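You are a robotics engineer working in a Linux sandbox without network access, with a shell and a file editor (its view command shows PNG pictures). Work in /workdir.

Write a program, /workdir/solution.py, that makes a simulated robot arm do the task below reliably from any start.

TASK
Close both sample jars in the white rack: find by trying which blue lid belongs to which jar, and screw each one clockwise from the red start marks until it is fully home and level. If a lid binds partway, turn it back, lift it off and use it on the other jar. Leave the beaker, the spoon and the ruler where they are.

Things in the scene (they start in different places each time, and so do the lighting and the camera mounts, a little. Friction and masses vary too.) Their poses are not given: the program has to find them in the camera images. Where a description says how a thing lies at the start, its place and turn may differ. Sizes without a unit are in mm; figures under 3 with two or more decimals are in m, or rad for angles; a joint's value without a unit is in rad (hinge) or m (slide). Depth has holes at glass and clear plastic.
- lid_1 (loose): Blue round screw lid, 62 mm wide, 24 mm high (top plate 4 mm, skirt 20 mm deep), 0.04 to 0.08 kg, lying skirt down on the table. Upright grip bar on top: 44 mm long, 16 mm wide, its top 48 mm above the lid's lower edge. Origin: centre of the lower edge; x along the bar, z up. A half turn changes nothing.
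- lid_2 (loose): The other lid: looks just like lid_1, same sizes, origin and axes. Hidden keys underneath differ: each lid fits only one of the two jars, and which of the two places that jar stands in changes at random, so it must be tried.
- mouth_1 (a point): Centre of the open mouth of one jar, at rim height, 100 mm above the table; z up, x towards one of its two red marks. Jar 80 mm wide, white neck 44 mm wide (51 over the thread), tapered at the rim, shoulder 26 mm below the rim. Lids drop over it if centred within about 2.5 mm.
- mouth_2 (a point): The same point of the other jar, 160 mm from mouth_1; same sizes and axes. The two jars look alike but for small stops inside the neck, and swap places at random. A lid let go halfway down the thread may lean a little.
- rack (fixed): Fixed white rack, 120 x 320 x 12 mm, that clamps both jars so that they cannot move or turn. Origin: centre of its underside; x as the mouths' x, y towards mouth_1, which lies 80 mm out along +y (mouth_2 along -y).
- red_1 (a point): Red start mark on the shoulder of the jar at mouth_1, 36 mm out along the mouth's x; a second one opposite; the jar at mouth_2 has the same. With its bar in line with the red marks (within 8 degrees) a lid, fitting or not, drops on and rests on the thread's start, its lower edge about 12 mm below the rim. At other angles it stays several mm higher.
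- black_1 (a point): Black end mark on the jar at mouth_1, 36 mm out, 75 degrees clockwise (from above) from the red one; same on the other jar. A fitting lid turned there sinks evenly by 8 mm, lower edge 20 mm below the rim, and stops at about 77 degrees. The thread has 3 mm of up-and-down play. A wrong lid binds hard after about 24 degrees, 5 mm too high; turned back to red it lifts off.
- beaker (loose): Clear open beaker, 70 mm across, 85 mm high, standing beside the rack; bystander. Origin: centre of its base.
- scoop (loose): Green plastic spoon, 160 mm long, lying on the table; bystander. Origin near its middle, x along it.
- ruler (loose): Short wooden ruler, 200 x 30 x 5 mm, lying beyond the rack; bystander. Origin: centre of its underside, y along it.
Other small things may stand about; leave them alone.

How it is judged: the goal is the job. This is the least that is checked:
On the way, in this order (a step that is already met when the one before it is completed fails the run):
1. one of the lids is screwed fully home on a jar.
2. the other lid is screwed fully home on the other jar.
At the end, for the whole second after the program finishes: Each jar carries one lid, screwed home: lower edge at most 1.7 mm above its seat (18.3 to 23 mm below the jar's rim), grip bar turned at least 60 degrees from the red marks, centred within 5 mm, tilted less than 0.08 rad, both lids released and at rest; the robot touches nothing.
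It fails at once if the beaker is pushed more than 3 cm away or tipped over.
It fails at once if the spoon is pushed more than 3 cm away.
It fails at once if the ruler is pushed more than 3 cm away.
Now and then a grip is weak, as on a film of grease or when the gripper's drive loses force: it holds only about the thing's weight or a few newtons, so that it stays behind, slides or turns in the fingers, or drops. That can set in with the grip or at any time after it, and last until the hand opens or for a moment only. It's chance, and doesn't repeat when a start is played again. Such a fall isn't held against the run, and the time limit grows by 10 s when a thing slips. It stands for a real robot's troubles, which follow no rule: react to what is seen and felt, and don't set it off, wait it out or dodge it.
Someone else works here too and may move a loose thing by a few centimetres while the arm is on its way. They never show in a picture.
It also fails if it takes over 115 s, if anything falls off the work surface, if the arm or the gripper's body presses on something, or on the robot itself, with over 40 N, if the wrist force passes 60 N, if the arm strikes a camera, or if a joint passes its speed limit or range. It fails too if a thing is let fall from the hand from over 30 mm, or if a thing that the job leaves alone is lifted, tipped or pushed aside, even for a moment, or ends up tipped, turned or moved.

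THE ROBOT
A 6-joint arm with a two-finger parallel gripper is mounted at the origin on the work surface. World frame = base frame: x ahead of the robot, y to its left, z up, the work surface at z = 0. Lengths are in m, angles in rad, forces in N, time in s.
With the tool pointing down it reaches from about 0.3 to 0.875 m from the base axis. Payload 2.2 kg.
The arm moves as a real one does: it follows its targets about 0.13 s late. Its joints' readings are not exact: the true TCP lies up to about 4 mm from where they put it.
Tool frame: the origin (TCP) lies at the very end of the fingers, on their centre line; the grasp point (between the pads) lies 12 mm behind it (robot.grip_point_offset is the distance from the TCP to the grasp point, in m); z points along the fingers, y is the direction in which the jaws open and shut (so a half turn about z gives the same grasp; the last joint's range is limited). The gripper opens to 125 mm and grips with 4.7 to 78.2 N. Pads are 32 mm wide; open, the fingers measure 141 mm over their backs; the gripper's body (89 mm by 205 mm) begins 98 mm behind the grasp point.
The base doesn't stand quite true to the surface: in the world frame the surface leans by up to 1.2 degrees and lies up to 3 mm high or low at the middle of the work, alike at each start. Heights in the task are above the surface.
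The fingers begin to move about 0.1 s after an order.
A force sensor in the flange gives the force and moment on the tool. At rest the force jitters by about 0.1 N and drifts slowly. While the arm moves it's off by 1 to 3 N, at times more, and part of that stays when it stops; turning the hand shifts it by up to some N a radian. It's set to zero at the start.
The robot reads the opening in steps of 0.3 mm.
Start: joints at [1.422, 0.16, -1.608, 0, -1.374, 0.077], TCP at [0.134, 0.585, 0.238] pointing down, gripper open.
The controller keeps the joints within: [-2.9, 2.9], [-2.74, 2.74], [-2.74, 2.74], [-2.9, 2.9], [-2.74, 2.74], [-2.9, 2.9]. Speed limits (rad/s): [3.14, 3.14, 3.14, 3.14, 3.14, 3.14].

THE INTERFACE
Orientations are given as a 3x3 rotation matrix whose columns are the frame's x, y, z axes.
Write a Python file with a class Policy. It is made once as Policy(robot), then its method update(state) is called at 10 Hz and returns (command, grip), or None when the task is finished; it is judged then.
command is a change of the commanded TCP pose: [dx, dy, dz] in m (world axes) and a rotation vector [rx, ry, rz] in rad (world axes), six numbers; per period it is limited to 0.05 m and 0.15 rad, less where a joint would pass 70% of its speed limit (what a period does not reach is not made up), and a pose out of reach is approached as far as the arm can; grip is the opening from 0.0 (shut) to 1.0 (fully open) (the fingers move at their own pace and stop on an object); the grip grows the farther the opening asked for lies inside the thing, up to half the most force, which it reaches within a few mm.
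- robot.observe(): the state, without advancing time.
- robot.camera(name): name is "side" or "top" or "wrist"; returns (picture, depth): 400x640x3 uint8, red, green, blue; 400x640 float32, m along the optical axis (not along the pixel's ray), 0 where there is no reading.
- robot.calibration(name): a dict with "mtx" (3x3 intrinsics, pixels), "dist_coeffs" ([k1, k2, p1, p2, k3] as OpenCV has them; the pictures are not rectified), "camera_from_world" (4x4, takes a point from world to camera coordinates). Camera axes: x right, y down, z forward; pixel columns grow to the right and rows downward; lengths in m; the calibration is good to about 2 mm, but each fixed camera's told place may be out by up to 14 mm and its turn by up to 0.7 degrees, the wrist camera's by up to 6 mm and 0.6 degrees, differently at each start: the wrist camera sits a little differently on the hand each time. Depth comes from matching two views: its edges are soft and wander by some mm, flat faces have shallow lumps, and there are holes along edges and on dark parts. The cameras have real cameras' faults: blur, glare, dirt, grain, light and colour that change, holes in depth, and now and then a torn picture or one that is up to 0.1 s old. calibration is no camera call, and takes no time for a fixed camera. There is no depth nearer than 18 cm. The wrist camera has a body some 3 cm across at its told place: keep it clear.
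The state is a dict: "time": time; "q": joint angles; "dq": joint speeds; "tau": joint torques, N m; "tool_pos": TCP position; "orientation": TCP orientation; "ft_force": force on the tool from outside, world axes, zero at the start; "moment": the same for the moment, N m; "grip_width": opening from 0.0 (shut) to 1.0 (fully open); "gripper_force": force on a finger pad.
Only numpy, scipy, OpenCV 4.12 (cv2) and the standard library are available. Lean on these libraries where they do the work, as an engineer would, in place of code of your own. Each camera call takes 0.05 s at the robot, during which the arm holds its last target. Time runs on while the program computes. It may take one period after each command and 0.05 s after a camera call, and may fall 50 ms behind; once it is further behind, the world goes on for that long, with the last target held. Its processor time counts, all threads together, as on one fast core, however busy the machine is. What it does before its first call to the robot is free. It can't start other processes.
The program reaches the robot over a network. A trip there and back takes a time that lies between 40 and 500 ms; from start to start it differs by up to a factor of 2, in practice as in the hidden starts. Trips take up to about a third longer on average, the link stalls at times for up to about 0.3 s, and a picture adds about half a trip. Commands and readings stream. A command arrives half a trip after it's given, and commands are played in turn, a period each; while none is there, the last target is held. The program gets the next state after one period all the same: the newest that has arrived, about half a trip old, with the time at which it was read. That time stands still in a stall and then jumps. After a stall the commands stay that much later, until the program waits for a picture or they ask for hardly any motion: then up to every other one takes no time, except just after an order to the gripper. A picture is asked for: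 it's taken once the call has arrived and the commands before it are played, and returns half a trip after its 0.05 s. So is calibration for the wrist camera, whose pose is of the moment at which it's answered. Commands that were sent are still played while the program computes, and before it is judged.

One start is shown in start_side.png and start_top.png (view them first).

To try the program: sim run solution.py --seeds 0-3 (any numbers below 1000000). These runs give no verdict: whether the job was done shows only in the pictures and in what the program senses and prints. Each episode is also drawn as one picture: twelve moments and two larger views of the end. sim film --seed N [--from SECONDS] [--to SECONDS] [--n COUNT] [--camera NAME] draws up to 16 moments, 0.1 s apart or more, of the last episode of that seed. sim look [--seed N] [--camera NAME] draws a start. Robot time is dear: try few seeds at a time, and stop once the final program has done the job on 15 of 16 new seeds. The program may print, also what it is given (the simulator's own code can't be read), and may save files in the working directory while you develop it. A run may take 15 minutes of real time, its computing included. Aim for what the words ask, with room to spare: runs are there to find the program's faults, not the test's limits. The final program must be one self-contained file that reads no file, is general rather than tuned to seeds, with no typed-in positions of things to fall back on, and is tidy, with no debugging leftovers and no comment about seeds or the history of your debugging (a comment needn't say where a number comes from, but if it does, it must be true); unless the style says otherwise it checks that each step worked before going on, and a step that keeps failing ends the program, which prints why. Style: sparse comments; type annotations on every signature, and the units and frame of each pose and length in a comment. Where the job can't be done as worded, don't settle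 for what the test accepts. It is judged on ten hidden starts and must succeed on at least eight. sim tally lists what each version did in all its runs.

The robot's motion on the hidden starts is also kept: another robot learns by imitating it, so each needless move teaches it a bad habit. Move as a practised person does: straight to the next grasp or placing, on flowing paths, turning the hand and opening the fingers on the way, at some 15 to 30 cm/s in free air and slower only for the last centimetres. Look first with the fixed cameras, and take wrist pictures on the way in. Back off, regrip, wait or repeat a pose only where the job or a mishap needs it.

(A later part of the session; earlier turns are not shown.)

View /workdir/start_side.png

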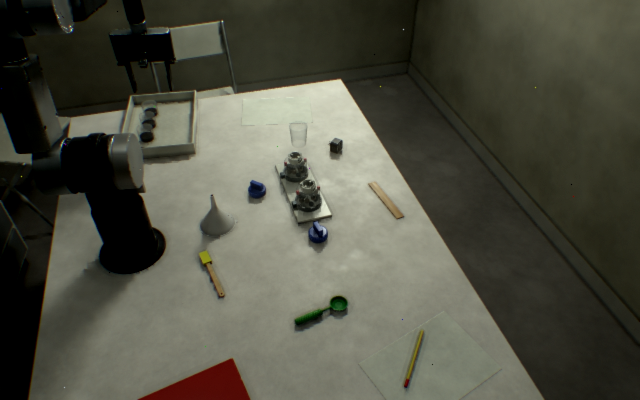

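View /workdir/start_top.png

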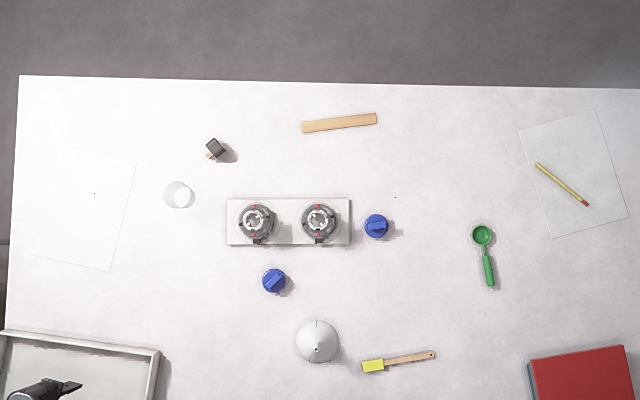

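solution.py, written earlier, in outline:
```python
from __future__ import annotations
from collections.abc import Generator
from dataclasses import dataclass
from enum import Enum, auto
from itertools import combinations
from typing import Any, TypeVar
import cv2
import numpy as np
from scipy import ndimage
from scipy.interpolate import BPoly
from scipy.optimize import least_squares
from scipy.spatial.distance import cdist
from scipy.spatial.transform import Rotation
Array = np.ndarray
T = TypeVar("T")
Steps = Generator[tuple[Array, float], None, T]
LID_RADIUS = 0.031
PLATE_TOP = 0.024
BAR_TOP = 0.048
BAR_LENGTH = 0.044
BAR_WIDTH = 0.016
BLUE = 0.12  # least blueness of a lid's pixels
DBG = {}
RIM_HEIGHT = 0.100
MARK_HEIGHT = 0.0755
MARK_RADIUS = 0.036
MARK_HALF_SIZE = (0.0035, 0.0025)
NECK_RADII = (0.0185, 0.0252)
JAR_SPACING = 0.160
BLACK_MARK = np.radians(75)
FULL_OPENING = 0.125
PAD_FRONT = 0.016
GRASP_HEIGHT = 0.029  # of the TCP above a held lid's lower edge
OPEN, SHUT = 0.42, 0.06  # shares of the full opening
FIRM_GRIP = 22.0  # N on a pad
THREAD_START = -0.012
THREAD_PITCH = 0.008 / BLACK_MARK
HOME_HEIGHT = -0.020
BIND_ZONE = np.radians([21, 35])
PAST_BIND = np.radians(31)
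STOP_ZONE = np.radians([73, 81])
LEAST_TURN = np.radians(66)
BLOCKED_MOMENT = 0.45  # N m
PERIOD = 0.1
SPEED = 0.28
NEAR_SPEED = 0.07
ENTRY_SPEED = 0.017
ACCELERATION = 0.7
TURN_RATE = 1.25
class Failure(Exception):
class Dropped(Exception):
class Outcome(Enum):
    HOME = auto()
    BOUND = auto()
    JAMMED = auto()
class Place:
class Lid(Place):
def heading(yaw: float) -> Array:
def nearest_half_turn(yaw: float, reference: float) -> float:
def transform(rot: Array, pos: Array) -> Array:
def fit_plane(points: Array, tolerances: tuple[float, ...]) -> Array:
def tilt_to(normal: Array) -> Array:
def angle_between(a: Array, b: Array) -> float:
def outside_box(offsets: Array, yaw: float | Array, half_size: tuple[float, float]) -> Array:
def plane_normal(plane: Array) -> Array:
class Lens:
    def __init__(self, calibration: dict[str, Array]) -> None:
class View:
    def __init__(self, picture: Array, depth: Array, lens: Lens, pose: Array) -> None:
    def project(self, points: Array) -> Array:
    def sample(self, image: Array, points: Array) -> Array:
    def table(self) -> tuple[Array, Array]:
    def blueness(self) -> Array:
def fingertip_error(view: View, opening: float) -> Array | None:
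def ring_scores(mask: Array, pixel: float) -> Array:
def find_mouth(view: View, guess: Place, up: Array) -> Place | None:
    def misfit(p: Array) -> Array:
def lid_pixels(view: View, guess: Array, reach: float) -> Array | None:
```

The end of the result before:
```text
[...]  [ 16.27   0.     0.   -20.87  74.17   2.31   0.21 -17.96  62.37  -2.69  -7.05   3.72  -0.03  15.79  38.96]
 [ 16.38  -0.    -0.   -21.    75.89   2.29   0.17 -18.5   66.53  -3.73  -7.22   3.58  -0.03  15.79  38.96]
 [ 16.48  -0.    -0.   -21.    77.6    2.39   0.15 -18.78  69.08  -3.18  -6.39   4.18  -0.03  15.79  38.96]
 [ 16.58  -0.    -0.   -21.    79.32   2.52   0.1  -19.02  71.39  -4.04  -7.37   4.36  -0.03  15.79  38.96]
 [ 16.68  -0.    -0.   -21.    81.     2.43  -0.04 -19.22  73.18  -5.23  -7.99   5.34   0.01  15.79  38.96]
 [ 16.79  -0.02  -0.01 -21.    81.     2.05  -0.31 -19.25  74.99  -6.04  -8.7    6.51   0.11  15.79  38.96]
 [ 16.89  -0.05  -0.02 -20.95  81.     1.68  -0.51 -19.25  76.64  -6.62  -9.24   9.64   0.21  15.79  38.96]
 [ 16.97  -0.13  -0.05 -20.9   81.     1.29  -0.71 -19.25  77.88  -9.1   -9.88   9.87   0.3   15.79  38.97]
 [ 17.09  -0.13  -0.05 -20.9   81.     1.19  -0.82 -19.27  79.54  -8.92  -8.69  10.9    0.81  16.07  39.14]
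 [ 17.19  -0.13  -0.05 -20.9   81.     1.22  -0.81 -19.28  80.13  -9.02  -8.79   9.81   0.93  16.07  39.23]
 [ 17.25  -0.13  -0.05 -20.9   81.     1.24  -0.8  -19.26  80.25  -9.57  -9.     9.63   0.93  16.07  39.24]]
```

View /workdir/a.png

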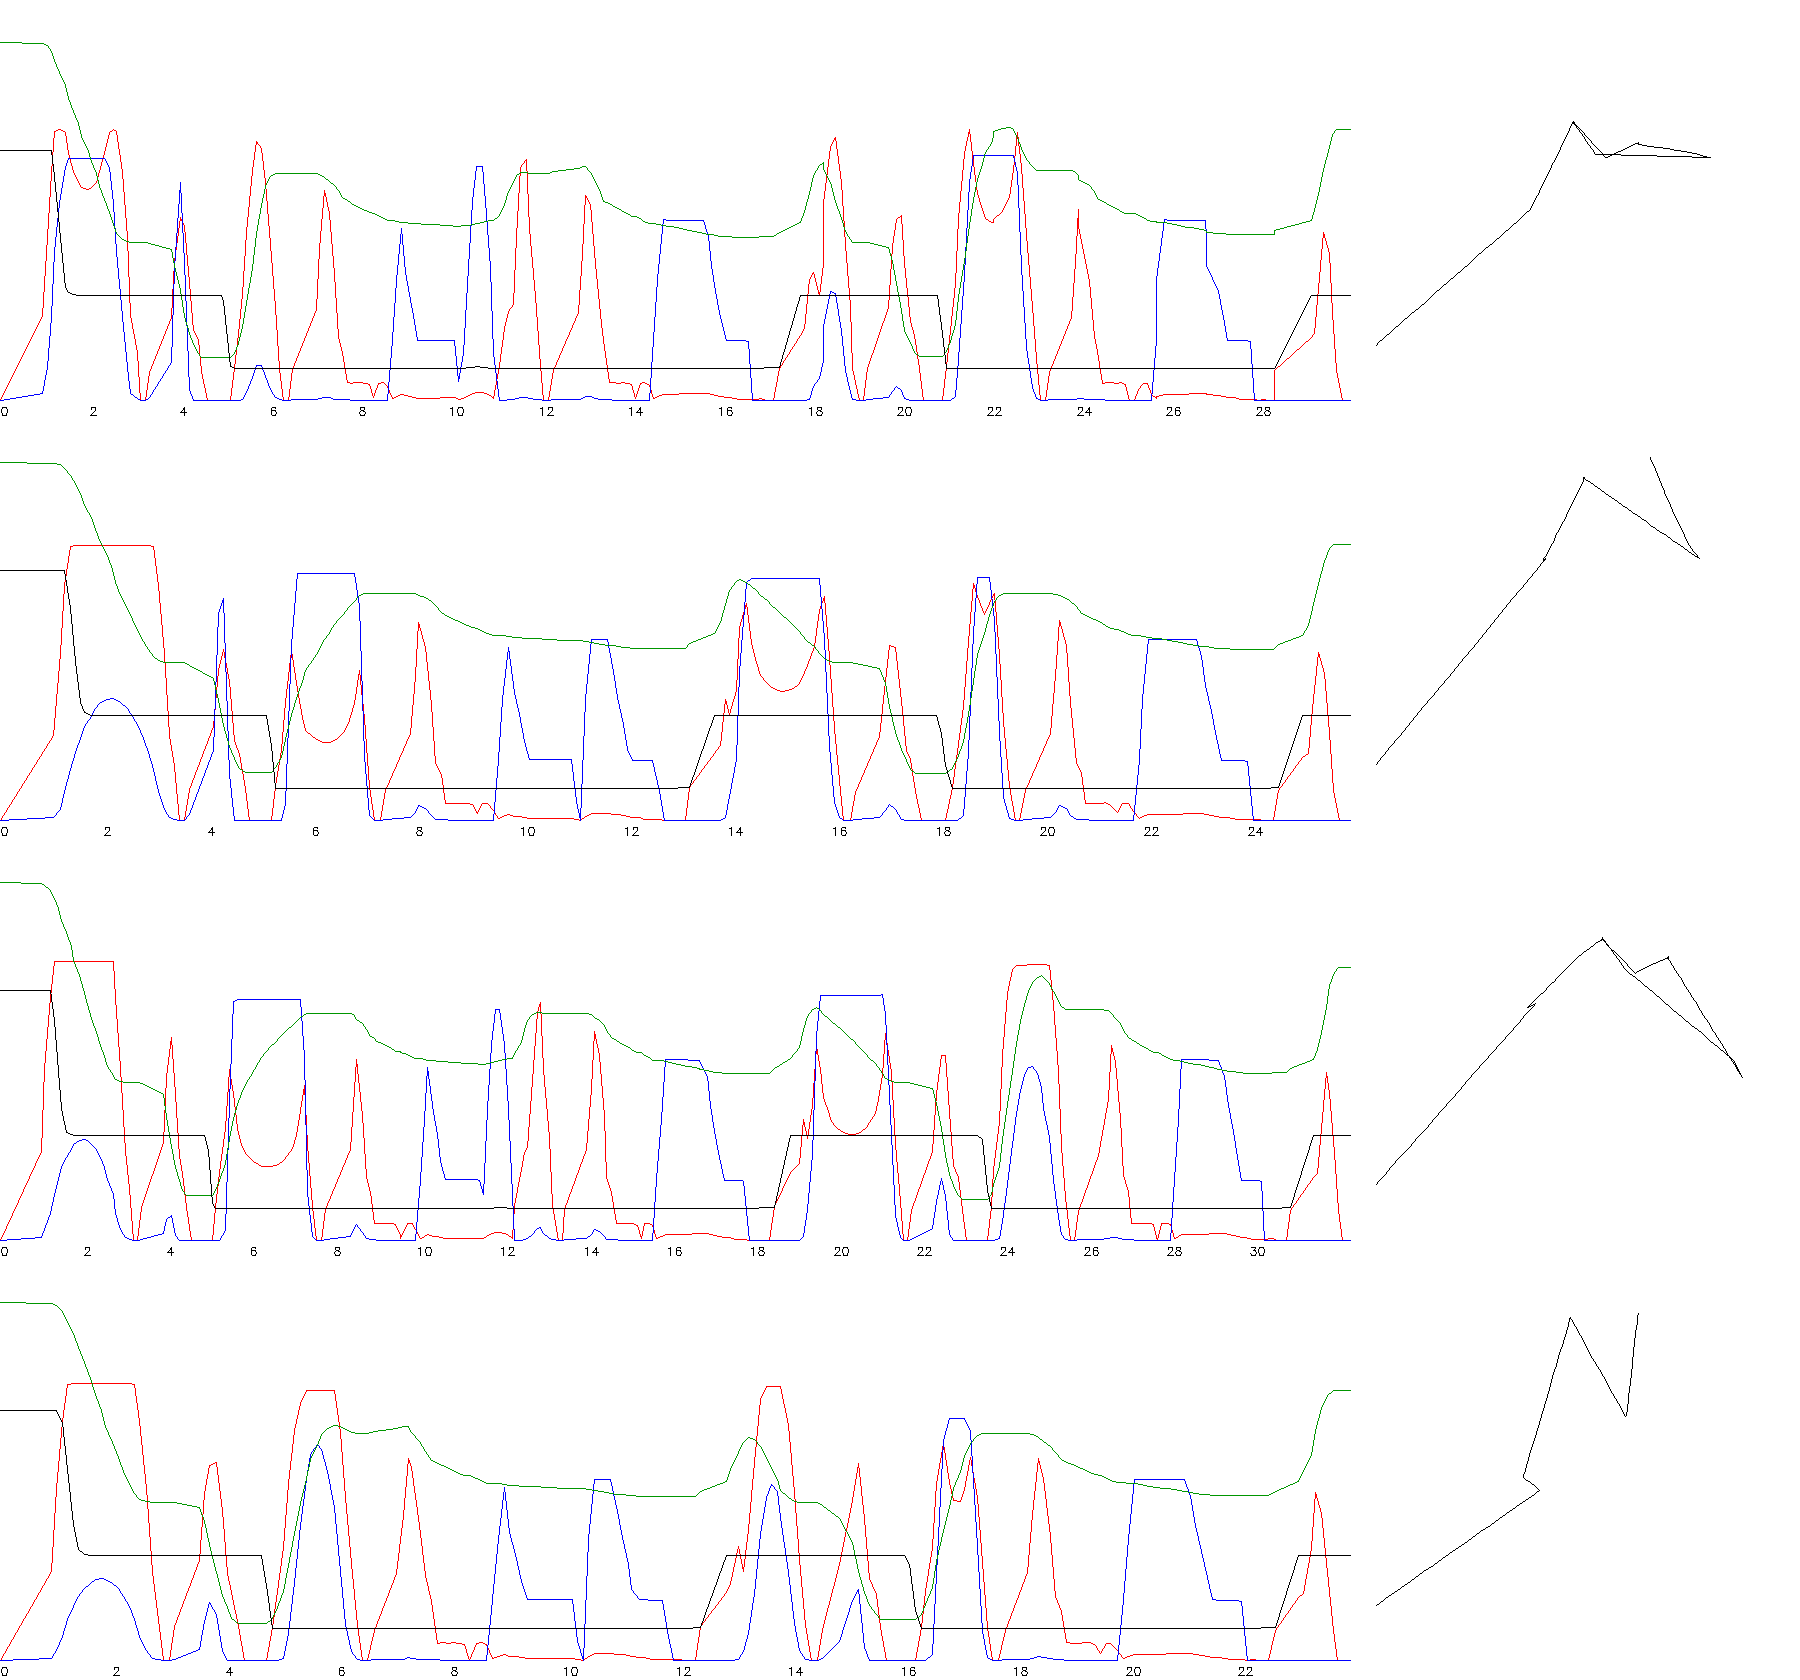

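```bash
cd /workdir; cat > t3.py <<'E'
from solution import *
import pickle,glob
truth={'152234':[(200,-10),(-209,72)],'153532':[(204,-70),(-145,49)],'154928':[(230,-65),(-267,34)],'156149':[(221,46),(-51,-45)],'152985':[(-189,-24)],'152887':[(-125,-88)]}
S=[(pickle.load(open(f,'rb'))[1]) for f in glob.glob('data/c*.pkl')]+[(*d['top'][0],d['top'][1]) for d in (pickle.load(open(f,'rb')) for f in glob.glob('data/p*.pkl'))]
E=[]
for im,dp,c in S:
    v=View(im,dp,Lens(c),np.linalg.inv(c['camera_from_world']));J,L=survey(v);h=v.table()[1];k=str(int(c['camera_from_world'][2,3]*1e5))
    f=(np.hypot(v.points[...,0]-.27,v.points[...,1]-.03)<.06)
    for y,t in truth[k]:
        l=min(L,key=lambda l:abs(l.pos[1]*1000-y));r=[np.degrees(l.yaw)]
        yaws=np.radians(np.arange(-90,90,3.));a,b=np.meshgrid(np.linspace(-.016,.016,13),np.linspace(-.016,.016,17))
        c_,s_=np.cos(yaws)[:,None,None],np.sin(yaws)[:,None,None]
        G=l.pos+np.stack([a*c_-b*s_,a*s_+b*c_,a*c_*0+.04],-1)
        I=v.sample(v.picture.sum(-1),G);sc=np.sum(np.diff(I.mean(2),axis=1)**2,1);r.append(np.degrees(yaws[sc.argmax()]))
        E.append([(x-t+90)%180-90 for x in r]);print(k,np.round(E[-1]),np.nanmax(h[f]).round(3))
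print(np.sqrt(np.mean(np.square(E),0)))
E
python3 t3.py
```

```text
156149 [6. 2.] 0.1
156149 [ 0. -3.] 0.1
153532 [-2. -2.] 0.099
153532 [ 1. -1.] 0.099
154928 [-8.  2.] 0.091
154928 [-0. -1.] 0.091
152887 [4. 1.] 0.103
152234 [ 0. -2.] 0.1
152234 [1. 0.] 0.1
152985 [-6. -3.] 0.099
153532 [16. -2.] 0.096
153532 [ 1. -1.] 0.096
154928 [-2.  2.] 0.095
154928 [ 5. -1.] 0.095
152985 [-20.  -3.] 0.096
152234 [-15.  -2.] 0.102
152234 [-0.  0.] 0.102
152887 [-3.  1.] 0.103
156149 [5. 2.] 0.091
156149 [-5. -3.] 0.091
[7.5007314  1.92353841]
```

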